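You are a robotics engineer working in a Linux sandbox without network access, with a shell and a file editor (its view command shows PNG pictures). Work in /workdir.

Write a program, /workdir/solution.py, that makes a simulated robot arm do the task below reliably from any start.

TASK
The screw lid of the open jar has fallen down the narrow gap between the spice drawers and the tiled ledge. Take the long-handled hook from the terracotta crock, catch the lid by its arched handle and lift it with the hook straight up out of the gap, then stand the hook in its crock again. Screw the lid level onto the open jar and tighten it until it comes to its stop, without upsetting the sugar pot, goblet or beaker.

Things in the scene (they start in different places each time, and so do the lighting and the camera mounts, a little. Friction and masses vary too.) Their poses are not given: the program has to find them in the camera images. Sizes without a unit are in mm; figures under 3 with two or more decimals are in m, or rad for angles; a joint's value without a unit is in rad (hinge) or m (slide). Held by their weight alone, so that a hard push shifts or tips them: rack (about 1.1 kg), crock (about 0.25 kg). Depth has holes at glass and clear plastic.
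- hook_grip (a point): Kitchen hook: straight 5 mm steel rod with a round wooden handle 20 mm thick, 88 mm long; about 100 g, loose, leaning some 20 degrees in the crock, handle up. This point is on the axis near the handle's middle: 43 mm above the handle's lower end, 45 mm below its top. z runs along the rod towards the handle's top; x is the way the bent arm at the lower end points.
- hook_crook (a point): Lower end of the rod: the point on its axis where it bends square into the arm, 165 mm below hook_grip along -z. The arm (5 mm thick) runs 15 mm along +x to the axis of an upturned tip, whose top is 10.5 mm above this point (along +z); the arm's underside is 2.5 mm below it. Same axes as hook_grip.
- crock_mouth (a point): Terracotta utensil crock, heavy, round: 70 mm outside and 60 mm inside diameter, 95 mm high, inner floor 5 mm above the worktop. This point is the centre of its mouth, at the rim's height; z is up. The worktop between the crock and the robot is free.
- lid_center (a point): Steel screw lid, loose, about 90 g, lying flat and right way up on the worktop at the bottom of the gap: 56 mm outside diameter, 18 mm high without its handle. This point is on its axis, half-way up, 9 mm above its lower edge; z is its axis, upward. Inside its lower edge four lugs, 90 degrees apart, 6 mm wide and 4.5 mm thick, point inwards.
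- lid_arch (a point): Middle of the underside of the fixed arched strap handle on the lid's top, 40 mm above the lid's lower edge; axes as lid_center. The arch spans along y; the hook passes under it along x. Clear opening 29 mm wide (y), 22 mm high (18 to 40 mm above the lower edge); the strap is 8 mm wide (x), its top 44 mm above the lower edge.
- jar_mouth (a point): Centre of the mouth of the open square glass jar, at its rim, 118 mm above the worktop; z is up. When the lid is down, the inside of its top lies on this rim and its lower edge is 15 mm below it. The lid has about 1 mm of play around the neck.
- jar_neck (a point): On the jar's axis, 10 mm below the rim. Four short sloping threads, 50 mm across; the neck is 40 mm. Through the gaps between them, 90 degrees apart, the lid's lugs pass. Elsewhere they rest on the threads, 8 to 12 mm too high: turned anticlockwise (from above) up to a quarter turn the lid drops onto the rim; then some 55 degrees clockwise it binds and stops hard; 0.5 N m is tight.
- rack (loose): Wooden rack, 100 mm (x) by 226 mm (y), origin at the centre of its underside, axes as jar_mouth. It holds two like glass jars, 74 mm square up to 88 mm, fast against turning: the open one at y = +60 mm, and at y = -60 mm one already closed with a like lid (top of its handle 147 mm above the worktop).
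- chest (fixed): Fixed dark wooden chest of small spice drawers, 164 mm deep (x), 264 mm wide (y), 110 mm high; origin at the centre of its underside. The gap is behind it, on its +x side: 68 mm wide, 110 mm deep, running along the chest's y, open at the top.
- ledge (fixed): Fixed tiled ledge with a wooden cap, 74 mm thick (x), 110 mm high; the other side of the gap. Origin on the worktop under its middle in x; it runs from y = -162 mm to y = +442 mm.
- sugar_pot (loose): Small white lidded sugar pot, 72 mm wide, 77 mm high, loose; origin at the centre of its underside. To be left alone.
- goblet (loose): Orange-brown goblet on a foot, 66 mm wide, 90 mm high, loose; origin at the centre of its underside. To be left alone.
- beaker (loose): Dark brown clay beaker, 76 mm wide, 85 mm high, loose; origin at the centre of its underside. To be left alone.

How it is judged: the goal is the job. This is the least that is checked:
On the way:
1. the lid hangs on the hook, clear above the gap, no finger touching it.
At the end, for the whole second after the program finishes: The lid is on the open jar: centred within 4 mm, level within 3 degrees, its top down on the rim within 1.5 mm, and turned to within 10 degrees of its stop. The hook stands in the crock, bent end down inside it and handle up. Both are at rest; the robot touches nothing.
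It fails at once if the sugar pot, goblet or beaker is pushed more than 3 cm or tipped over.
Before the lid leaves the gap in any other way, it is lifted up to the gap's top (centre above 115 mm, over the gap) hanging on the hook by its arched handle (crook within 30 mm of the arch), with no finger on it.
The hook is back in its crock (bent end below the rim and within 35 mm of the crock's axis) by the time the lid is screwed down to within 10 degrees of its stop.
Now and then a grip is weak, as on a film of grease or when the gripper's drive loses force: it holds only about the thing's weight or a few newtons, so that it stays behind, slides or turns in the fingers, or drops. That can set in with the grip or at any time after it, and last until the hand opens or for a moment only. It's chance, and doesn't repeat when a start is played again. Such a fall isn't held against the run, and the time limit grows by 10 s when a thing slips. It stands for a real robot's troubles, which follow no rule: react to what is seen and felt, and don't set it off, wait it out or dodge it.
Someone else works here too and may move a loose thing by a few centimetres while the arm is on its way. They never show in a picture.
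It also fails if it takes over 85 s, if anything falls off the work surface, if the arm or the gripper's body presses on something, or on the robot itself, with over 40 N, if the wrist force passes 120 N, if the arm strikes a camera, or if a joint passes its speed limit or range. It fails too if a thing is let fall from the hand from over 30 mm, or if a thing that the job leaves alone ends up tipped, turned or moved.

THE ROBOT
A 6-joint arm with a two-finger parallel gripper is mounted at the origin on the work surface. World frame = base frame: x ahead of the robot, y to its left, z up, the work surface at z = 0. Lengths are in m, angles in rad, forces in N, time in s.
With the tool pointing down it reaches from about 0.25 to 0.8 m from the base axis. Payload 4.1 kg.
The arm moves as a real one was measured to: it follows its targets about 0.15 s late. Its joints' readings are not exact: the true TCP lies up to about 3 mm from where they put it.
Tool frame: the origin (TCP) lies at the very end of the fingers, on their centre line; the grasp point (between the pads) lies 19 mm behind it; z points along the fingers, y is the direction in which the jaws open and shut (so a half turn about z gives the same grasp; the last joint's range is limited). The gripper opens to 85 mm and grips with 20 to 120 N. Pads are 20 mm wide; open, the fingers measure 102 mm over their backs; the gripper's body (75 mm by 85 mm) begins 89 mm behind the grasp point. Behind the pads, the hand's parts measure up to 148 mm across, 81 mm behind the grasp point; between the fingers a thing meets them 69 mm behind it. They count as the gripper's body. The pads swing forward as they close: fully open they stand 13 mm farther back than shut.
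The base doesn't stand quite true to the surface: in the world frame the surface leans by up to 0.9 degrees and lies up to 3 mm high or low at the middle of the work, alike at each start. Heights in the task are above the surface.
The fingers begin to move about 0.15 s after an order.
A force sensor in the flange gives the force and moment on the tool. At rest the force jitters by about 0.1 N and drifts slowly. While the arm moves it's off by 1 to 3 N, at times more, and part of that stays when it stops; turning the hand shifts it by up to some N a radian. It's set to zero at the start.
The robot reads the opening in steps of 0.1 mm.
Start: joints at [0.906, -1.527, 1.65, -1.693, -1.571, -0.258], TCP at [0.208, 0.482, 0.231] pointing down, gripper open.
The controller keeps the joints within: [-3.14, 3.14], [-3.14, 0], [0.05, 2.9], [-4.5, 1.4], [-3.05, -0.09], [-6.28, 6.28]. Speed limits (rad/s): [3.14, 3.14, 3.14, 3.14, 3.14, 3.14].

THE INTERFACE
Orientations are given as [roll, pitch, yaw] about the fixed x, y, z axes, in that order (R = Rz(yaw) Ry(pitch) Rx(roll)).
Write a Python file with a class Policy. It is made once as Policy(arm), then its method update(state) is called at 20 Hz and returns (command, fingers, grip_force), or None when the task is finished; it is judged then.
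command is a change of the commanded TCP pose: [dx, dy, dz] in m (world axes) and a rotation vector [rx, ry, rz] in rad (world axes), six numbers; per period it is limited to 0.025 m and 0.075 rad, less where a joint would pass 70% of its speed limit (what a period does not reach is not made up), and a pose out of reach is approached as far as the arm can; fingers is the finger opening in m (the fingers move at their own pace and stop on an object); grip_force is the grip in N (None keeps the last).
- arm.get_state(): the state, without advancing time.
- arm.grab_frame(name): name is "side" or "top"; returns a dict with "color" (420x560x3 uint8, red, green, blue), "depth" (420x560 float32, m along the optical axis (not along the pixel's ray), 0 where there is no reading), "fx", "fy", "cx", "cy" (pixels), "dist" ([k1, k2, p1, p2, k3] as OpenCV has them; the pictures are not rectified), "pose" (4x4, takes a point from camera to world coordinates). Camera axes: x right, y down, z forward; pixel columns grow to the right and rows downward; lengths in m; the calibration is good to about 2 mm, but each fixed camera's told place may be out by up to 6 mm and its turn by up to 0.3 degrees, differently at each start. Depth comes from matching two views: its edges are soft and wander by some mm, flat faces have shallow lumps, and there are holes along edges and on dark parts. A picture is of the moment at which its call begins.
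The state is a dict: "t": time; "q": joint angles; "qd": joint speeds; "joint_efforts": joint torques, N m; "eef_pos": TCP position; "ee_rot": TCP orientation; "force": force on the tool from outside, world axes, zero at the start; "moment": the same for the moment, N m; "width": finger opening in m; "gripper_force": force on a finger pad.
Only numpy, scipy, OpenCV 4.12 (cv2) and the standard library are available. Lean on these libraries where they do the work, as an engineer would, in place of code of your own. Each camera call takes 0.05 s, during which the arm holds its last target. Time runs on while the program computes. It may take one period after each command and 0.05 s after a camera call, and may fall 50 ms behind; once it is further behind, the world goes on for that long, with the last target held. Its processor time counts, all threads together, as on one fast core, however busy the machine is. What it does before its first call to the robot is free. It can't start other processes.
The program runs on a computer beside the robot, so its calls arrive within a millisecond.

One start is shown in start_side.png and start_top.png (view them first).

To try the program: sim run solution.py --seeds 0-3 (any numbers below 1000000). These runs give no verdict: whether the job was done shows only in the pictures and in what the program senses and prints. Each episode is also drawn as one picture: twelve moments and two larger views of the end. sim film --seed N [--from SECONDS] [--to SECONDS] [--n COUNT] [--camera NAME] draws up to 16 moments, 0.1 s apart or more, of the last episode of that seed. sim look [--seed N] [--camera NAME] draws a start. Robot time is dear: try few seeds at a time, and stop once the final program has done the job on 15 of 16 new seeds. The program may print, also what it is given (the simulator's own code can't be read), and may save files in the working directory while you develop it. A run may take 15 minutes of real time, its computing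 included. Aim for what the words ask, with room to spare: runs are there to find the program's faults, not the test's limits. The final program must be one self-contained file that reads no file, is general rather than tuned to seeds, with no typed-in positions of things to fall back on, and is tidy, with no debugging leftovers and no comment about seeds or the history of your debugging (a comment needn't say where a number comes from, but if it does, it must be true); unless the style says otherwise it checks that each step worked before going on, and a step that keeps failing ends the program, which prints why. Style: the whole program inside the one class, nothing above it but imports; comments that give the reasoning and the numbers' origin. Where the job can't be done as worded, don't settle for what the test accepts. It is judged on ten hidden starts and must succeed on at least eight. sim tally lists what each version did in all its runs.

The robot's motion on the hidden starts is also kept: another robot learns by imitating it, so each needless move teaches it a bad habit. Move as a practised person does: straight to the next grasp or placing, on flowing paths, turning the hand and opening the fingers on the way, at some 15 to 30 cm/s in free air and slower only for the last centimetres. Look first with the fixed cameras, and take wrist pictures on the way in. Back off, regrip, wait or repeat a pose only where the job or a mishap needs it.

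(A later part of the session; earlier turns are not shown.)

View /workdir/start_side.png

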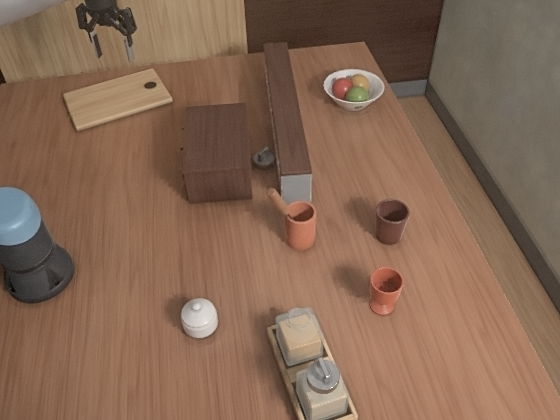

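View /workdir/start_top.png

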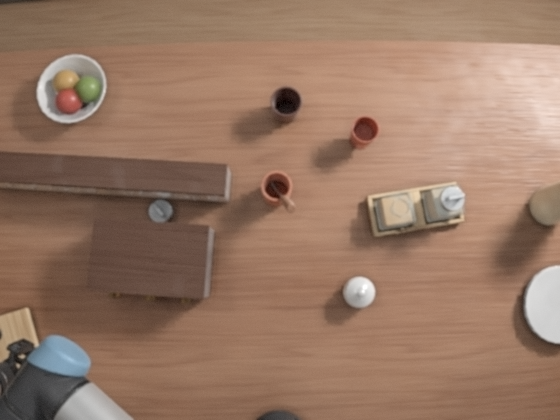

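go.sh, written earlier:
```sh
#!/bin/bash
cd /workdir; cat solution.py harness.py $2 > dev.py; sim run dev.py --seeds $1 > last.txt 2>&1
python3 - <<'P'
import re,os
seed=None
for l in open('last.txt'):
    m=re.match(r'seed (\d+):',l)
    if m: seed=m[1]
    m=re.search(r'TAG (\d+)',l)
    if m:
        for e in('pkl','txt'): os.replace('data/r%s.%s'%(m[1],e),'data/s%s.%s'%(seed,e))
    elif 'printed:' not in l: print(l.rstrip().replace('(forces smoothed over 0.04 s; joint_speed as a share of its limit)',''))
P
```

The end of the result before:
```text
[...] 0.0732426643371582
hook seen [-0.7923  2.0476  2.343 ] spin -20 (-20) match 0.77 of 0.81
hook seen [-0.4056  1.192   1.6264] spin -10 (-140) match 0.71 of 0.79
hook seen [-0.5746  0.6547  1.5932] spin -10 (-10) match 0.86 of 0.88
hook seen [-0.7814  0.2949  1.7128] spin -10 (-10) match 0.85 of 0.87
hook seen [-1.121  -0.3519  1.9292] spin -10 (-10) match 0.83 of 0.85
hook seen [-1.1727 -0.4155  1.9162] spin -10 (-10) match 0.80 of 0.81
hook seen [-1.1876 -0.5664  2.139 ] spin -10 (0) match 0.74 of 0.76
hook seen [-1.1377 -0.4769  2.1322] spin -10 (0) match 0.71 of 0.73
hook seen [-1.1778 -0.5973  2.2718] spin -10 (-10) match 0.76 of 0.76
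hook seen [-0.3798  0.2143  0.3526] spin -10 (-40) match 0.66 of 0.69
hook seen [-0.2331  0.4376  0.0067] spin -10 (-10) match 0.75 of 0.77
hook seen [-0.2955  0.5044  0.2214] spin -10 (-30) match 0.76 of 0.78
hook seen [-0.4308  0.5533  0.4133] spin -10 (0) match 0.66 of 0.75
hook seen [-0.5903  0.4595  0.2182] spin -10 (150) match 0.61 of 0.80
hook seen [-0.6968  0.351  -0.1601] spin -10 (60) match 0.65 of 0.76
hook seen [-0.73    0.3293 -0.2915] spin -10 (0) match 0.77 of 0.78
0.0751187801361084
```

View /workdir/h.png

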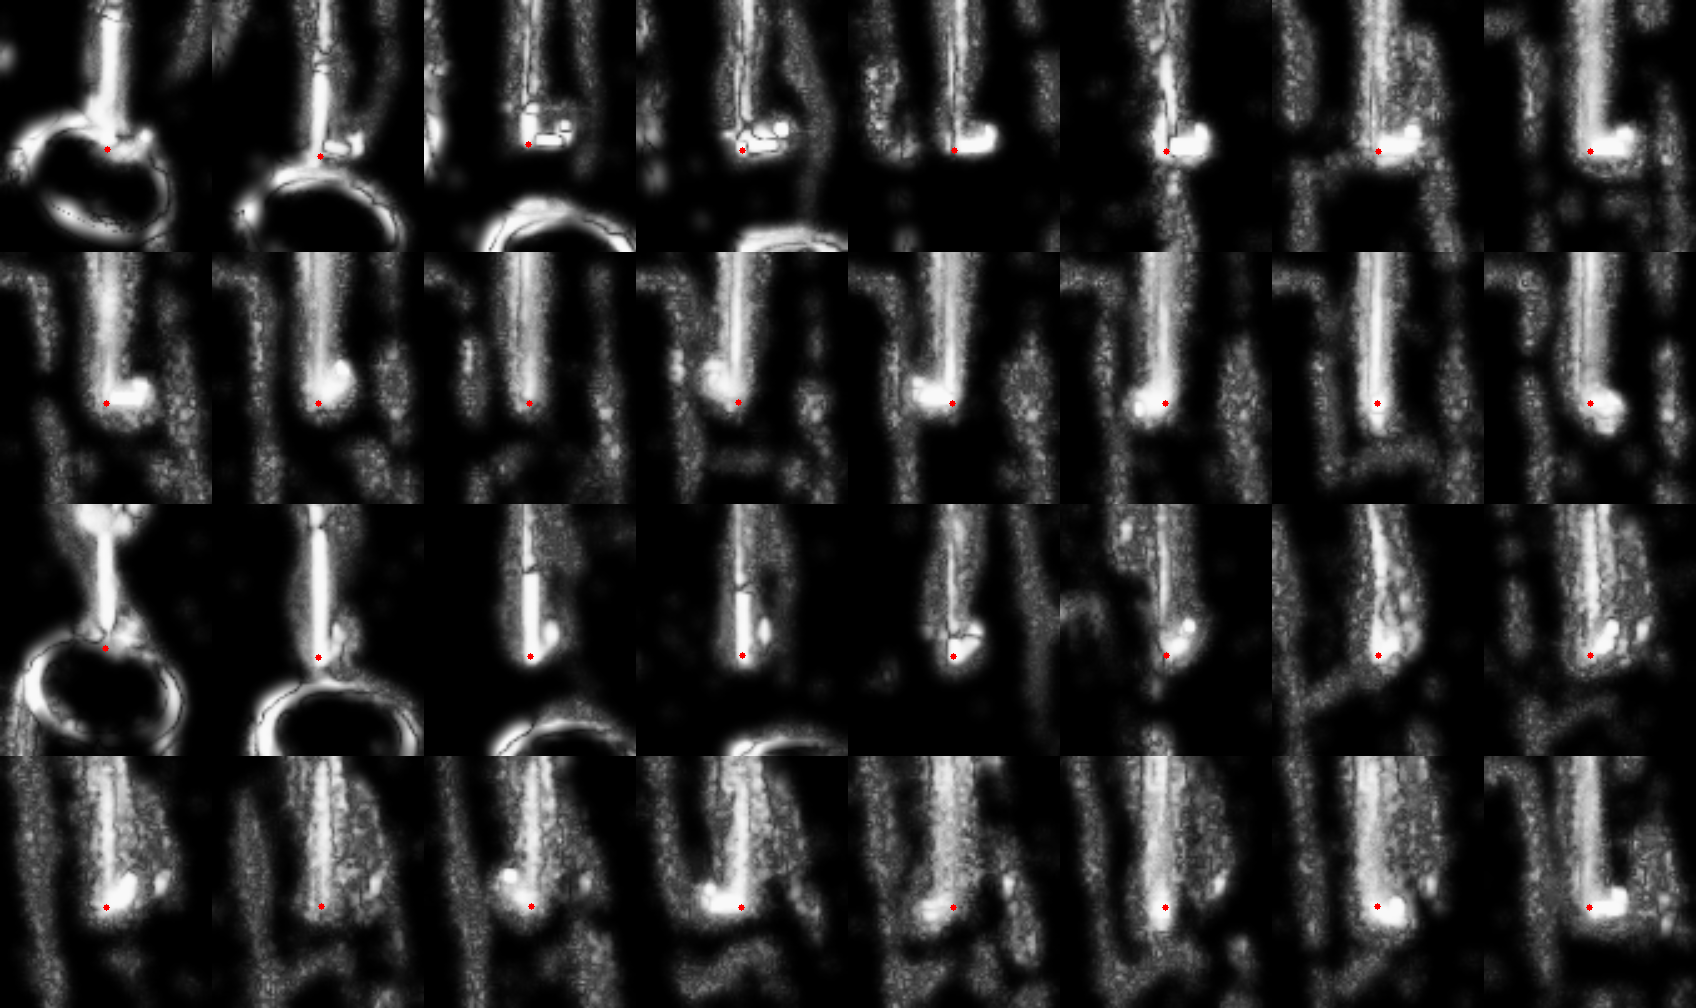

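```bash
cd /workdir; cp solution.py v1.py; python3 - <<'E'
from ed import *
s=open('solution.py').read()
a=s.index('class Policy:');b=s.index('    # ------------------------------------------------------------------ motion')
new='''class Policy:
    UP = np.array([0.0, 0.0, 1.0])
    PERIOD = 0.05
    SPEED, TURN_RATE = 0.30, 1.3

    CROCK_RIM, CROCK_FLOOR = 0.095, 0.005
    ROD = 0.0025
    HOLD = 0.138
    LID_RADIUS, LID_TOP = 0.028, 0.018
    WALL = 0.110
    JAR_RIM, LID_DOWN = 0.118, 0.103
    THREAD_HEIGHT = 0.025
    SLOT = 0.0075
    SEARCH = 10
    SPINS = np.radians(np.arange(-180, 180, 10))

    class Mishap(Exception):
        pass

    def __init__(self, arm):
        self.arm = arm
        self.job = self.do_job()
        self.cameras = {}
        self.frame_R, self.frame_p = Rot.identity(), np.zeros(3)
        self.moves = []
        self.opening, self.grip = 0.085, 40.0
        self.watch = None
        self.lid_out = False
        self.gap_tries = self.jar_tries = 0

    def update(self, state):
        self.sense(state)
        trouble = self.grip_trouble()
        try:
            self.job.throw(self.Mishap(trouble)) if trouble else next(self.job)
        except StopIteration:
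            return None
        except RuntimeError as why:
            print("Stopped:", why)
            return None
        return self.command(), self.opening, self.grip

    def note(self, *a):
        pass

    def do_job(self):
        self.survey()
        step, mishaps = self.reach_hook, 0
        while step:
            try:
                self.note("STEP", step.__name__)
                step = yield from step()
            except self.Mishap as mishap:
                mishaps += 1
                if mishaps > 8:
                    raise RuntimeError(f"things keep going wrong, last of all: {mishap}")
                print(f"{self.t:.1f} s: {mishap}")
                self.halt()
                if self.watch and not self.holding():
                    step, self.watch = self.watch.if_lost, None
                else:
                    step = self.remedy
                    if self.watch:
                        self.watch.strict = False

    def holding(self):
        return self.width > self.watch.width - 0.007

    def grip_trouble(self):
        watch = self.watch
        if not watch:
            return None
        if not self.holding():
            return f"the {watch.name} has left the hand"
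        if watch.strict and self.squeeze < 12:
            return f"the grip on the {watch.name} has gone weak"
        if watch.strict and watch.name == "hook":
            watch.forces = watch.forces[-5:] + [self.force[2]]
            if self.width < watch.width - 0.0006:
                return "the hook is sliding out of the fingers"
            if watch.forces[-1] - watch.forces[0] > 10:
                return "the hook has struck something"

    def grasp(self, name, size, if_lost):
        self.watch, self.opening = None, 0.0
        end = self.t + 0.9
        while self.squeeze < 0.8 * self.grip and self.t < end:
            yield
        yield
        self.note("closed", self.width, self.squeeze)
        self.watch = SimpleNamespace(name=name, width=size, if_lost=if_lost, strict=True, forces=[])
        if abs(self.width - size) > 0.006:
            raise self.Mishap(f"the fingers did not close on the {name}")
        self.watch.width = self.width

    def release(self, opening):
        self.watch, self.opening = None, opening
        yield from self.wait(0.3)

    # ------------------------------------------------------------------ the hook and the gap

    def reach_hook(self):
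        self.remedy = self.look_for_hook
        self.opening = 0.055
        tcp, R = self.hook_grasp()
        self.go(tcp + 0.11 * self.axis, R)
        yield from self.until(left=0.55)
        view = self.look("side")
        crock = self.find_crock(view, self.crock)
        self.note("crock moved", crock - self.crock)
        if np.linalg.norm(crock - self.crock) > 0.006:
            self.crock = crock
            self.fit_hook([view])
            tcp, R = self.hook_grasp()
            self.go(tcp + 0.11 * self.axis, R, 0.6)
        yield from self.until(left=0.4)
        self.go(tcp, R, 0.9)
        yield from self.until()
        return self.draw_hook

    def hook_grasp(self):
        jaw = self.heading(self.axis) + np.pi / 2
        jaw = self.ray(self.nearest(jaw, self.heading(self.goal.R.apply([0, 1, 0]))))
        R = Rot.from_matrix(np.c_[np.cross(jaw, -self.axis), jaw, -self.axis])
        return self.crook + self.HOLD * self.axis, R

    def draw_hook(self):
        self.remedy, self.grip, self.start = self.let_hook_settle, 40.0, self.goal
        yield from self.grasp("hook", 0.02, self.look_for_hook)
        x, _, z = self.R.as_matrix().T
        self.held = SimpleNamespace(crook=np.array([0, 0, self.HOLD]), axis=-self.UP, spin=0.0,
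                                    zero=self.R.inv().apply(-self.axis * [1, 1, 0]),
                                    swing=np.array([1, 0, -x[2] / z[2]]), shift=np.zeros(3), sightings=[])
        self.go(self.p + self.crock + 0.125 * self.UP - self.crook, None, 0.9)
        yield from self.until(left=0.35)
        self.carry(self.crock + 0.165 * self.UP, self.arm_heading(), time=0.7)
        yield from self.until(left=0.3)
        self.check_hook(self.look("side"))
        return self.enter_gap

    def check_hook(self, view):
        if self.sight_hook(view) < 0.5:
            raise self.Mishap("the hook is not where the hand took it")

    def enter_gap(self):
        self.remedy = self.put_hook_back
        for left in (0.7, 0.35, 0.05):
            way = self.nearest(self.lid_yaw, self.arm_heading())
            self.carry(self.in_gap(self.lid - 0.025 * self.ray(way), 0.012) + 0.145 * self.UP, way, time=0.3 if left < 0.7 else None)
            yield from self.until(left=left)
            view = self.look("side")
            self.check_hook(view)
        seen = self.find_lid(view, self.lid, 0.08, in_gap=True)
        self.note("lid side", seen and seen[0] - self.lid)
        if seen and np.linalg.norm(seen[0] - self.lid) > 0.012:
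            self.lid, self.lid_yaw = seen
            return self.enter_gap
        self.remedy = self.regrip_in_gap
        start = self.lid - (0.025 + 0.003 * abs(self.ray(way) @ self.gap_along)) * self.ray(way)
        self.carry(start + 0.05 * self.UP, way, time=0.7)
        yield from self.until(left=0.35)
        self.carry(start + self.THREAD_HEIGHT * self.UP, way, time=0.65)
        yield from self.until()
        return self.lift_lid

    def in_gap(self, point, play):
        off = (point - self.gap_middle) @ self.gap_across
        return point - (off - np.clip(off, -play, play)) * self.gap_across

    def lift_lid(self):
        self.remedy = self.regrip_in_gap
        way = self.arm_heading()
        self.gap_tries += 1
        beyond = 0.002 + 0.0015 * abs(self.ray(way) @ self.gap_along)
        self.carry(self.lid - (0.0065 - beyond) * self.ray(way) + self.THREAD_HEIGHT * self.UP, way, time=0.6)
        yield from self.until()
        self.carry(self.crook_at(self.goal) + 0.045 * self.UP, way, time=0.8)
        yield from self.until(left=0.1)
        self.check_lid_hangs(self.look("side"), 0.01)
        self.carry(self.in_gap(self.lid, 0.0) - self.SLOT * self.ray(way) + 0.18 * self.UP, way, time=0.8)
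        yield from self.until(left=0.2)
        self.check_lid_hangs(self.look("side"), 0.012)
        self.lid_out = True
        return self.set_lid_down

    def check_lid_hangs(self, view, slack):
        crook = self.crook_at(view)
        middle = crook + self.SLOT * self.ray(self.arm_heading())
        points = self.points(view, middle, 0.024)
        heights = points[(points[:, 2] > 0.008) & (points[:, 2] < crook[2] + 0.01), 2]
        sag = crook[2] - 0.0195 - np.median(heights) if len(heights) > 25 else np.inf
        self.note("hangs", len(heights), sag, crook)
        if sag > slack:
            raise self.Mishap("the lid has not come up with the hook")

    def set_lid_down(self):
        self.remedy = self.regrip_on_worktop
        way = self.arm_heading()
        spot = self.spot - self.SLOT * self.ray(way)
        self.carry(spot + 0.175 * self.UP, way)
        yield from self.until(left=0.45)
        self.carry(spot + 0.055 * self.UP, way, time=0.8)
        yield from self.until(left=0.3)
        self.carry(spot + self.THREAD_HEIGHT * self.UP, way, time=0.75)
        yield from self.until()
        self.lid = self.spot
        return self.unhook

    def unhook(self):
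        way = self.arm_heading()
        out = self.lid - (0.033 if self.lid_out else 0.0255) * self.ray(way)
        self.carry(out + self.THREAD_HEIGHT * self.UP, way, time=0.5)
        yield from self.until(left=0.05)
        self.remedy = self.put_hook_back
        self.carry(out + 0.14 * self.UP, way, time=0.7)
        yield from self.until(left=0.35 if self.lid_out else 0.0)
        return self.return_hook

    def return_hook(self, way=None, upright=0.0):
        self.remedy = self.put_hook_back
        if way is None:
            outward = self.heading(self.crock)
            way = outward + np.clip(self.wrap(self.arm_heading() - outward), -1.4, 1.4)
        self.carry(self.crock - 0.007 * self.ray(way) + 0.135 * self.UP, way, upright)
        yield from self.until(left=0.3)
        view = self.look("side")
        self.crock = self.find_crock(view, self.crock)
        if self.watch.strict:
            self.check_hook(view)
        self.carry(self.crock - 0.007 * self.ray(way) + 0.125 * self.UP, way, upright, time=0.35)
        yield from self.until(left=0.2)
        self.carry(self.crock - 0.003 * self.ray(way) + 0.06 * self.UP, way, 0.15, time=0.6)
        yield from self.until(left=0.3)
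        self.remedy = self.leave_hook
        self.carry(self.crock + 0.007 * self.ray(way) + 0.011 * self.UP, way, 0.36, time=0.8)
        yield from self.until()
        return self.leave_hook

    def leave_hook(self):
        self.remedy = self.look_for_hook
        yield from self.release(0.078)
        self.go(self.goal.p - self.goal.R.apply([0, 0, 0.10]), None, 0.6)
        yield from self.until(left=0.2)
        return self.take_lid if self.lid_out else self.look_for_hook

    # ------------------------------------------------------------------ remedies for the hook

    def let_hook_settle(self):
        self.grip = 20.0
        yield from self.feel_towards(self.start)
        yield from self.release(0.055)
        self.go(self.start.p, self.start.R)
        yield from self.until()
        return self.draw_hook

    def rest_and_regrip(self, place):
        self.grip = 20.0
        self.watch.strict = False
        lift = place + (self.LID_TOP + self.ROD) * self.UP - self.crook_at(self.goal)
        rest = self.crook_at(self.goal) + lift
        yield from self.feel_towards(SimpleNamespace(p=self.goal.p + lift, R=self.goal.R))
        self.held.crook = self.R.inv().apply(rest - self.p)
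        self.watch, self.opening = None, 0.026
        yield from self.wait(0.15)
        self.grip = 40.0
        self.opening = 0.0
        yield from self.wait(0.15)
        yield from self.grasp("hook", 0.02, self.look_for_hook)
        self.held.sightings = []
        self.carry(place + self.THREAD_HEIGHT * self.UP, self.arm_heading(), time=0.3)
        yield from self.until()

    def regrip_in_gap(self):
        yield from self.rest_and_regrip(self.crook_at(self.goal) * [1, 1, 0])
        return self.lift_lid if self.gap_tries < 2 else self.unhook

    def regrip_on_worktop(self):
        spot = self.spot - self.SLOT * self.ray(self.arm_heading())
        if np.linalg.norm((self.crook_at(self.goal) - spot)[:2]) > 0.02:
            self.carry(spot + 0.22 * self.UP, self.arm_heading())
            yield from self.until(left=0.2)
            self.carry(spot + 0.1 * self.UP, self.arm_heading())
            yield from self.until()
        self.lid = self.spot
        yield from self.rest_and_regrip(spot)
        return self.unhook

    def put_hook_back(self):
        raise RuntimeError("put_hook_back")
        yield

    def look_for_hook(self):
        yield from self.release(0.06)
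        self.go(self.goal.p + 0.1 * self.UP)
        yield from self.until()
        self.look("side")
        self.go(self.home.p, self.home.R)
        yield from self.until()
        yield from self.wait(0.3)
        views = [self.look("top"), self.look("side")]
        self.crock = self.find_crock(views[1], self.crock)
        if not self.hook_in_crock(views[1]):
            raise RuntimeError("hook not in crock")
        self.fit_hook(views)
        return self.reach_hook

    # ------------------------------------------------------------------ the lid and the jar

    def take_lid(self):
        self.remedy = self.look_for_lid
        self.opening, self.grip = 0.078, 25.0
        R = self.pointing_down(self.heading(self.cameras["side"].pose[:3, 3] - self.rack))
        self.go(self.lid + 0.2 * self.UP, R)
        yield from self.until(left=0.45)
        self.go(self.lid + 0.035 * self.UP, R, 1.0)
        yield from self.until(left=0.5)
        view = self.look("side")
        if not self.hook_in_crock(view):
            self.remedy = self.look_for_hook
            raise self.Mishap("the hook is not standing in the crock")
        seen = self.find_lid(view, self.lid, 0.07)
        if not seen:
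            raise self.Mishap("the lid is not where it was put")
        self.note("lid on table", seen[0] - self.lid)
        moved, self.lid = np.linalg.norm(seen[0] - self.lid), seen[0]
        if moved > 0.015:
            self.go(self.lid + 0.06 * self.UP, R, 0.5)
            yield from self.until(left=0.1)
        self.go(self.lid, R, 0.85)
        yield from self.until()
        return self.carry_lid

    def pointing_down(self, yaw):
        return Rot.from_euler("xz", [np.pi, self.nearest(yaw, self.heading(self.goal.R.apply([1, 0, 0])))])

    def lid_at(self, pose):
        return pose.p + pose.R.apply(self.lid_in_hand)

    def move_lid(self, to, time=None):
        self.go(self.goal.p + to - self.lid_at(self.goal), None, time)

    def grasp_lid(self):
        before = self.force
        self.lid_in_hand = self.R.inv().apply(self.lid - self.goal.p) * [1, 0, 1]
        yield from self.grasp("lid", 0.054, self.look_for_lid)
        self.note("push", self.force - before)

    def carry_lid(self):
        self.remedy = self.put_lid_back
        yield from self.grasp_lid()
        self.move_lid(self.lid + 0.145 * self.UP, 0.9)
        yield from self.until(left=0.5)
        self.grip = 45.0
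        return self.centre_lid

    def centre_lid(self):
        self.remedy = self.put_lid_back
        self.move_lid(self.rack + 0.145 * self.UP)
        yield from self.until(left=0.55)
        before = self.look("side")
        self.fit_rack(before)
        self.note("rack", self.rack, self.rack_yaw)
        self.move_lid(self.rack + 0.125 * self.UP, 0.65)
        yield from self.until()
        yield from self.wait(0.1)
        view = self.look("side")
        if self.rack_moved(before, view):
            self.remedy = self.back_off_jar
            raise self.Mishap("the rack has been moved")
        error = self.fit_lid_outline(view, self.lid_at(view), jaw=view.R.apply([0, 1, 0])) - self.lid_at(view)
        self.note("held lid", error)
        if np.linalg.norm(error) > 0.008:
            raise self.Mishap("the lid has shifted in the fingers")
        self.recalibrate(error)
        self.zero = self.force, self.moment
        for nudge in ([0, 0, 0], [0, -1, 0], [0, 1, 0], [1, 0, 0], [-1, 0, 0]):
            self.move_lid(self.rack + 0.002 * np.array(nudge) + 0.121 * self.UP, 0.3)
            yield from self.until()
            yield from self.press()
            self.note("landed", self.lid_at(self) - self.rack)
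            if self.lid_at(self)[2] < 0.117:
                self.wound = 0.0
                return self.find_thread
            self.move_lid(self.lid_at(self) + 0.003 * self.UP, 0.2)
            yield from self.until()
            self.nudge(0.0, 0.25)
        self.remedy = self.back_off_jar
        raise self.Mishap("the lid does not go over the jar's neck")

    def push(self):
        return (self.force - self.zero[0])[2]

    def comply(self, push, turn=0.0, climb=0.0):
        if self.lid_at(self)[2] < self.LID_DOWN - 0.004:
            raise self.Mishap("the fingers are sliding down the lid")
        sideways = np.cross(self.UP, self.moment - self.zero[1]) / 0.27
        load = np.linalg.norm(sideways) + 1e-9
        give = sideways / load * np.clip(2.5e-5 * (load - 0.8 - 0.06 * abs(self.push())), 0, 0.0002)
        rise = np.clip(2e-5 * (self.push() - push), -0.0003, 0.0005) + climb
        self.nudge(give + rise * self.UP, turn)

    def press(self):
        steady = 0
        while steady < 3:
            touching = self.push() > 2.0
            steady = steady + 1 if touching else 0
            self.comply(6.0, climb=0.0 if touching else -0.0004)
            yield

    def find_thread(self):
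        self.remedy = self.regrip_on_jar
        turned, top = 0.0, self.lid_at(self)[2]
        while self.lid_at(self)[2] > self.LID_DOWN + 0.004:
            if turned > 2.0:
                raise self.Mishap("the lid does not drop onto the rim")
            top = max(top, self.lid_at(self)[2])
            falling = self.push() < 1.5
            rate = 0.0 if falling or self.lid_at(self)[2] < top - 0.003 and (self.moment - self.zero[1])[2] < -0.2 else 0.03
            self.comply(6.0, rate, -0.0008 if falling else 0.004 * rate)
            turned += rate
            yield
        self.note("dropped", turned, self.lid_at(self) - self.rack)
        yield from self.press()
        self.note("down", self.lid_at(self) - self.rack)
        return self.tighten

    def tighten(self):
        self.remedy, self.grip = self.regrip_on_jar, 80.0
        self.watch.width = 0.052
        turned = 0.0
        while (self.moment - self.zero[1])[2] < 0.5:
            if turned > 1.5:
                raise self.Mishap("the lid does not come to its stop")
            rate = min(0.01 + 0.3 * turned, np.interp(self.wound, [0.5, 0.7], [0.04, 0.012]))
            self.comply(30.0, -rate)
            turned, self.wound = turned + rate, self.wound + rate
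            yield
        self.note("tight", turned, self.lid_at(self) - self.rack)
        self.goal.R = self.R
        self.lid = self.lid_at(self)
        for _ in range(4):
            self.comply(0.0)
            yield
        if self.wound < 0.5:
            raise self.Mishap("the lid binds too early")
        return self.leave_jar

    def leave_jar(self):
        yield from self.release(0.08)
        self.go(self.goal.p + 0.085 * self.UP, None, 0.7)
        yield from self.until()
        height = self.lid_height(self.look("side"))
        self.note("final height", height)
        if height > self.LID_DOWN + 0.004:
            raise self.Mishap("the lid is not down on the rim")
        yield from self.wait(0.1)

    # ------------------------------------------------------------------ remedies for the lid

    def back_off_jar(self):
        self.move_lid(self.lid_at(self.goal) + 0.03 * self.UP)
        yield from self.until(left=0.2)
        self.move_lid(self.rack + 0.08 * self.unit(self.spot - self.rack) + 0.15 * self.UP)
        yield from self.until()
        return self.centre_lid

    def put_lid_back(self):
        if np.linalg.norm((self.lid_at(self.goal) - self.lid)[:2]) > 0.01:
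            self.move_lid(self.lid + self.lid_at(self.goal)[2] * self.UP)
            yield from self.until(left=0.2)
        self.move_lid(self.lid + min(0.02, self.lid_at(self.goal)[2]) * self.UP)
        yield from self.until()
        self.grip = 25.0
        yield from self.feel_towards(SimpleNamespace(p=self.lid, R=self.goal.R))
        yield from self.release(0.078)
        self.go(self.lid)
        yield from self.until()
        return self.carry_lid

    def look_for_lid(self):
        yield from self.release(0.06)
        self.go(self.goal.p + 0.1 * self.UP)
        yield from self.until()
        self.look("side")
        raise RuntimeError("look_for_lid")

    def regrip_on_jar(self):
        raise RuntimeError("regrip_on_jar")
        yield

'''
open('solution.py','w').write(s[:a]+new+s[b:])
sub('close','''
    def halt(self):
        self.moves = []
        self.goal = SimpleNamespace(p=self.p, R=self.R)

    def feel_towards(self, pose):
        yield from self.wait(0.1)
        before = self.force[2]
        self.go(pose.p, pose.R, 0.2 + np.linalg.norm(pose.p - self.goal.p) / 0.035)
        while (self.moves or np.linalg.norm(pose.p - self.p) > 0.0015) and self.force[2] - before < 4:
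            yield
        self.halt()
        yield

    def nearest(self, angle, now):
        turn = self.wrap(angle - now, np.pi)
        if abs(self.q[5] - turn) > 3.6:
            turn += np.pi * np.sign(self.q[5])
        return now + turn
''')
sub('arm_heading','''
    def arm_heading(self):
        return self.heading((self.goal.R * self.hook_axes()).apply([1, 0, 0]))
''')
sub('fit_crock','''
    def find_crock(self, view, near, reach=0.048):
        wall = self.points(view, near, reach + 0.045)
        wall = wall[(wall[:, 2] > 0.025) & (wall[:, 2] < 0.1), :2]
        trials = near[:2] + np.mgrid[-reach:reach:0.006, -reach:reach:0.006].reshape(2, -1).T
        votes = np.sum(abs(cdist(trials, wall[::len(wall) // 300 + 1]) - 0.0325) < 0.006, axis=1)
        if votes.max(initial=0) < 20:
            raise RuntimeError("the crock is not to be seen")
        centre = trials[votes.argmax()]
        wall = wall[np.linalg.norm(wall - centre, axis=1) < 0.045]
        return np.r_[least_squares(lambda c: np.linalg.norm(wall - c, axis=1) - 0.0325, centre, loss="cauchy", f_scale=0.004).x, 0.0]

    def handle_points(self, view):
        points = self.points(view, self.crock, 0.11)
        local = view.R.inv().apply(points - view.p)
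        hand = (local[:, 2] < 0.008) & (np.hypot(local[:, 0], local[:, 1]) < 0.085)
        return points[(points[:, 2] > 0.125) & (points[:, 2] < 0.215) & ~hand]

    def hook_in_crock(self, view):
        self.note("handle points", len(self.handle_points(view)))
        return len(self.handle_points(view)) > 20
''')
sub('track_hook','')
rep("from scipy.spatial import cKDTree\n","from scipy.spatial.distance import cdist\n")
rep("""        things = cKDTree(things[things[:, 2] > 0.015, :2])
""","""        things = things[things[:, 2] > 0.015, :2][::4]
""")
rep("np.minimum(things.query(wanted[:2] + steps)[0], 0.1)","cdist(wanted[:2] + steps, things).min(axis=1, initial=0.1)")
rep("(1 - 0.17 /","(1 - 0.2 /")
rep("""            skin = self.points(view, self.crock, 0.11)
            skin = skin[(skin[:, 2] > 0.125) & (skin[:, 2] < 0.215)]
""","""            skin = self.handle_points(view)
""")
s=open('solution.py').read()
a=s.index("        walls = self.points(top, tip, 0.13)");b=s.index("        self.crock = np.mean(crocks")
s=s[:a]+"""        guess = self.find_crock(top, tip, reach=0.09)
        crocks = [guess, self.find_crock(side, guess, reach=0.02)]
"""+s[b:]
a=s.index("            if yaw is not None:");b=s.index("            out = ring[seen]")
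s=s[:a]+s[b:]
open('solution.py','w').write(s)
rep("centre, yaw=None):","centre):")
rep("        yaw = self.fit_arch(view, centre)\n        return self.fit_lid_top(view, centre, yaw), yaw","        return centre, self.fit_arch(view, centre)")
rep("self.goal, self.sent = (SimpleNamespace(p=self.p, R=self.R) for _ in range(2))","self.goal, self.sent, self.home = (SimpleNamespace(p=self.p, R=self.R) for _ in range(3))")
rep("+ 0.03 * np.cos(self.SPINS)","+ 0.08 * np.cos(self.SPINS)")
sub('fit_held_lid','''
    def fit_lid_outline(self, view, centre, jaw=np.zeros(3), motions=np.eye(3)[:2]):
        for reach in (3.5, 2.0, 1.5):
            points, normals = self.contour(view, self.cylinder(self.LID_RADIUS, 0, self.LID_TOP) + centre)
            keep = abs((points - centre) @ jaw) < 0.024
            step, _ = self.fit_edges(view, points[keep], normals[keep], motions, reach)
            centre = centre + step @ motions
        return centre

    def rack_moved(self, before, view):
        jar = self.rack - 0.12 * self.ray(self.rack_yaw + np.pi / 2)
        uv = self.project(view, jar + np.mgrid[-0.05:0.05:0.002, -0.03:0.03:0.002, 0.09:0.1][..., 0].T)
        change = abs(self.sample(self.warmth(view.color), uv) - self.sample(self.warmth(before.color), uv))
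        self.note("rack change", np.mean(change > 0.06))
        return np.mean(change > 0.06) > 0.08

    def lid_height(self, view):
        axis = self.lid * [1, 1, 0]
        top = self.points(view, axis, 0.026)[:, 2]
        top = top[(top > 0.1) & (top < 0.15)]
        guess = np.percentile(top, 35) - self.LID_TOP
        self.note("   by depth", guess, len(top))
        return self.fit_lid_outline(view, axis + guess * self.UP, motions=np.eye(3)[2:])[2]
''')
E
python3 off.py | egrep "hook|crocks|Error|line"; ./go.sh 0-5; for s in 0 1 2 3 4 5; do echo == $s; egrep -v "lid top|edges|holes|gap|STEP|crocks|chest|frame|closed" data/s$s.txt | cut -c1-150; done
```

```text
    hook [172.8816  22.7621] [ 0.0093 -0.0012  0.0075]
    crocks [array([ 0.6315, -0.0342,  0.    ]), array([ 0.6309, -0.0372,  0.    ])] lid [0.5804 0.2845 0.    ] 85.95252561811475 off 0.0003225556333078393
    hook [159.0112  23.2666] [ 0.0096 -0.0037  0.0075]
    crocks [array([ 0.5823, -0.0421,  0.    ]), array([ 0.5849, -0.0523,  0.    ])] lid [0.5759 0.2488 0.    ] 11.056220935542209 off 0.003755673088714689
    hook [151.2943  24.7384] [ 0.0114 -0.0063  0.0075]
    crocks [array([ 0.6399, -0.0226,  0.    ]), array([ 0.6446, -0.0252,  0.    ])] lid [0.5629 0.2552 0.    ] -74.4895059030903 off -0.0009858763905154348
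    hook [161.1288  23.6757] [ 0.0105 -0.0036  0.0075]
    crocks [array([ 0.5961, -0.0334,  0.    ]), array([ 0.6006, -0.0255,  0.    ])] lid [0.5534 0.1916 0.    ] 3.0768450349590704 off 0.0024962432520911357
    hook [-170.0062   22.7878] [0.0093 0.0016 0.0075]
    crocks [array([ 0.6326, -0.0028,  0.    ]), array([ 0.6338, -0.0114,  0.    ])] lid [0.5867 0.2489 0.    ] -6.783356325070896 off 0.002321168348545634
    hook [142.7131  24.4452] [ 0.0099 -0.0076  0.0075]
    crocks [array([ 0.6052, -0.0392,  0.    ]), array([ 0.6006, -0.0407,  0.    ])] lid [0.5793 0.3427 0.    ] -44.15150405698478 off -0.0047515481726376
seed 0: ran (28.8 s, 0.05 s of it while the program computed)
  peaks : {'wrist_N': 30.96, 'joint_speed': 0.55}
    27.4 s: the lid is not down on the rim
    Stopped: regrip_on_jar
seed 1: ran (29.6 s, 0.05 s of it while the program computed)
  peaks : {'wrist_N': 32.6, 'joint_speed': 0.49}
seed 2: ran (28.91 s, 0.06 s of it while the program computed)
  peaks : {'wrist_N': 31.5, 'joint_speed': 0.53}; upsets: ['rack was moved 19 mm at 19.3 s']
    19.9 s: the rack has been moved
seed 3: ran (31.01 s, 0.06 s of it while the program computed)
  peaks : {'wrist_N': 31.45, 'joint_speed': 0.51}; upsets: ['rack was moved 25 mm at 20.9 s']
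    4.3 s: the grip on the hook has gone weak
seed 4: stopped at 6.46 s: the program stopped with an error, or used up its computing time (6.46 s, 0.06 s of it while the program computed)
  peaks : {'wrist_N': 2.31, 'joint_speed': 0.46}
    Traceback (most recent call last):
      File "/workdir/dev.py", line 1051, in update
        pickle.dump(keep, open('/workdir/data/r%s.pkl' % tag, 'wb'))
        ~~~~~~~~~~~^^^^^^^^^^^^^^^^^^^^^^^^^^^^^^^^^^^^^^^^^^^^^^^^^
    _pickle.PicklingError: Can't pickle <class '__main__.Robot'>: attribute lookup Robot on __main__ failed
    6.5 s: the grip on the hook has gone weak
    Stopped: put_hook_back
seed 5: stopped at 84.51 s: the program stopped with an error, or used up its computing time (84.51 s, 0.06 s of it while the program computed)
  peaks : {'wrist_N': 3.42, 'joint_speed': 0.5}
    Traceback (most recent call last):
      File "/workdir/dev.py", line 1051, in update
        pickle.dump(keep, open('/workdir/data/r%s.pkl' % tag, 'wb'))
        ~~~~~~~~~~~^^^^^^^^^^^^^^^^^^^^^^^^^^^^^^^^^^^^^^^^^^^^^^^^^
    OSError: [Errno 27] File too large
    9.5 s: the lid has not come up with the hook
    12.9 s: the lid has not come up with the hook
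    33.5 s: the lid has not come up with the hook
    54.1 s: the lid has not come up with the hook
seed 0 drawn, picture: /workdir/pics/film_21_0.png
seed 1 drawn, picture: /workdir/pics/film_21_1.png
seed 2 drawn, picture: /workdir/pics/film_21_2.png
seed 3 drawn, picture: /workdir/pics/film_21_3.png
seed 4 drawn, picture: /workdir/pics/film_21_4.png
seed 5 drawn, picture: /workdir/pics/film_21_5.png
6 run
== 0
 0.10 hook [173.2696  22.019 ] [ 0.008  -0.0009  0.0075]
 2.75 crock moved [ 0.0006 -0.001   0.    ]
 5.25 hook seen [1.0058 1.5708 3.29  ] spin 0 (0) match 0.79 of 0.83
 6.45 hook seen [0.3575 1.1511 4.0443] spin 0 (100) match 0.69 of 0.75
 6.80 hook seen [-0.4643  0.4465  4.8775] spin 10 (130) match 0.76 of 0.80
 7.10 hook seen [-0.6605  0.6402  5.0817] spin 10 (160) match 0.76 of 0.79
 7.10 lid side [0.001  0.0009 0.    ]
 9.40 hangs 201 0.0016 [0.5788 0.287  0.0584]
10.00 hangs 188 0.0028 [0.5792 0.2898 0.1353]
14.15 hook seen [-0.4741  0.2072  4.9134] spin 10 (150) match 0.71 of 0.81
17.25 handle points 174
17.25 lid on table [-0.001   0.0003  0.    ]
18.50 push [-2.5768  0.6068 12.229 ]
20.05 rack [ 0.5659 -0.3041  0.    ] -0.1899
20.80 rack change 0.0040
20.80 held lid [-0.0005 -0.0017  0.    ]
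22.10 landed [-0.0009 -0.0017  0.1131]
24.00 dropped 0.7500 [-0.0011 -0.0018  0.1064]
24.30 down [-0.0005 -0.0022  0.1041]
26.25 tight 0.8885 [-0.0002 -0.0032  0.1042]
27.45    by depth 0.1036 595
27.45 final height 0.1071
== 1
 0.10 hook [159.2859  23.2886] [ 0.0097 -0.0037  0.0075]
 2.60 crock moved [ 0.0005 -0.0002  0.    ]
 5.10 hook seen [ 0.5444 -0.3002  2.4934] spin 10 (20) match 0.74 of 0.78
 5.95 hook seen [ 0.1827 -1.3664  3.2138] spin 10 (20) match 0.73 of 0.76
 6.30 hook seen [ 0.1998 -1.5288  3.3481] spin 10 (20) match 0.75 of 0.76
 6.60 hook seen [ 0.2008 -2.0106  3.5782] spin 10 (0) match 0.79 of 0.82
 6.60 lid side [-0.0026 -0.0027  0.    ]
 8.90 hangs 166 0.0026 [0.5721 0.2477 0.0589]
 9.50 hangs 187 0.0044 [0.5684 0.2471 0.1357]
13.80 hook seen [ 0.1681 -1.7576  3.6493] spin 10 (10) match 0.79 of 0.80
17.50 handle points 109
17.50 lid on table [0.0009 0.0007 0.    ]
18.75 push [-2.0728  0.5814 11.0513]
19.95 rack [ 0.5148 -0.2427  0.    ] -0.0280
20.70 rack change 0.0020
20.70 held lid [-0.002   0.0022  0.    ]
21.90 landed [-0.0003 -0.001   0.1136]
23.65 dropped 0.6600 [-0.0006 -0.0011  0.1065]
23.95 down [ 0.     -0.0016  0.1041]
27.00 tight 1.1525 [ 0.0006 -0.0022  0.1043]
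28.20    by depth 0.1008 519
28.20 final height 0.1067
== 2
 0.10 hook [150.4077  25.2334] [ 0.0121 -0.0069  0.0075]
 2.61 crock moved [-0.0012  0.001   0.    ]
 5.11 hook seen [0.5914 2.4832 1.6415] spin 10 (10) match 0.72 of 0.76
 6.06 hook seen [1.5556 3.0693 2.9772] spin 10 (10) match 0.81 of 0.84
 6.41 hook seen [2.2237 2.5357 3.6219] spin 10 (10) match 0.78 of 0.80
 6.71 hook seen [2.6369 2.2046 4.1144] spin 10 (130) match 0.81 of 0.83
 6.71 lid side [0.0008 0.0011 0.    ]
 9.01 hangs 231 0.0002 [0.5608 0.257  0.0586]
 9.61 hangs 166 -0.0002 [0.561  0.2594 0.1355]
13.66 hook seen [2.3167 2.5075 3.723 ] spin 10 (20) match 0.78 of 0.80
16.66 handle points 141
16.66 lid on table [-0.0006  0.0015  0.    ]
17.91 push [-2.4827  0.7781 10.7807]
19.11 rack [ 0.522  -0.2506  0.    ] 0.0795
19.86 rack change 0.5133
20.51 rack [ 0.5388 -0.2598  0.    ] 0.0797
21.26 rack change 0.0027
21.26 held lid [0.0007 0.0006 0.    ]
22.46 landed [-0.0004 -0.0004  0.1132]
24.01 dropped 0.5700 [-0.0008 -0.      0.1065]
24.36 down [-0.0004 -0.0004  0.1033]
26.31 tight 0.8885 [ 0.0002 -0.0013  0.1035]
27.51    by depth 0.1024 452
27.51 final height 0.1059
== 3
 0.10 hook [163.3915  24.1516] [ 0.0114 -0.0034  0.0075]
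 2.56 crock moved [-0.002   0.0002  0.    ]
 6.91 hook seen [ 0.0534  1.0916 -0.8883] spin 0 (0) match 0.79 of 0.83
 7.46 hook seen [ 0.2611  1.3351 -1.0345] spin 0 (0) match 0.78 of 0.80
 7.81 hook seen [ 0.1723  1.3523 -1.0687] spin 0 (-10) match 0.82 of 0.83
 8.11 hook seen [ 0.3328  1.1469 -1.0134] spin 0 (30) match 0.75 of 0.78
 8.11 lid side [-0.0015 -0.0052  0.    ]
10.41 hangs 220 0.0021 [0.5486 0.1951 0.0589]
11.01 hangs 212 0.0037 [0.5456 0.1949 0.1357]
14.91 hook seen [-0.1768 -0.2414 -0.8238] spin 10 (20) match 0.79 of 0.83
18.71 handle points 127
18.71 lid on table [-0.0007 -0.0026  0.    ]
19.96 push [-2.4364  0.6865 11.4254]
21.21 rack [ 0.4929 -0.242   0.    ] 0.2756
21.96 rack change 0.0013
21.96 held lid [-0.0005  0.0015  0.    ]
23.41 landed [-0.0003 -0.0008  0.1112]
25.91 dropped 1.1100 [-0.0008 -0.0004  0.1069]
26.36 down [-0.0003 -0.0008  0.1026]
28.41 tight 0.9125 [ 0.0002 -0.0012  0.1029]
29.61    by depth 0.1039 496
29.61 final height 0.1043
== 4
 0.10 hook [-170.0575   22.1525] [0.0082 0.0014 0.0075]
 2.56 crock moved [ 0.0015 -0.0007  0.    ]
 5.31 hook seen line 0.01 off 3.5000 9.5000 lean -0.00 match 0.26 spin -50 all -50
 5.31    solve [  2.1221 -24.6171  -0.5472   7.2948   0.138    2.7353  -0.1533] [-0.1273  1.0461 -0.5182 -0.2967  0.0012]
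 6.06 hook seen line 0.01 off 2.0000 9.5000 lean -0.03 match 0.10 spin -50 all -50
 6.06    solve [ 2.0446 -5.2326 -2.8259  6.5921  0.1939 -0.6893 11.3478] [ -0.0469   0.8979   0.5957   2.6035   0.9104  -0.9712 -13.6881  -2.3883]
 6.46 hook seen line 0.01 off -8.5000 9.5000 lean 0.04 match 0.05 spin -60 all -50
 6.46    solve [ -2.4271 -18.0356   1.7269   4.4914  -0.0901   0.9616  46.042 ] [-0.6416 -0.4116  0.3403 13.0996 -0.5914 -1.8753 -4.3194 -0.5727 13.40
 6.86 hook seen line 0.01 off 4.5000 -2.0000 lean -0.11 match 0.06 spin -80 all -50
 6.86    solve [ 1.0457  0.9286 -0.3823  4.9573  0.0721  0.0518 36.7912] [ -0.0055  -0.1268   1.1871  12.2239  -0.1717  -0.8518  -5.1804  -0.1533  14.
 6.86 lid side [0.5861 0.2483 0.    ]
13.46 crock [ 0.6362 -0.0068  0.    ]
== 5
Traceback (most recent call last):
  File "/workdir/off.py", line 11, in <module>
    print(k);p=P(Arm(load(k)));t=time.time();p.survey();t1=time.time()
                                             ~~~~~~~~^^
  File "/workdir/solution.py", line 636, in survey
    guess = self.find_crock(top, tip, reach=0.09)
  File "/workdir/solution.py", line 693, in find_crock
    raise RuntimeError("the crock is not to be seen")
RuntimeError: the crock is not to be seen
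```

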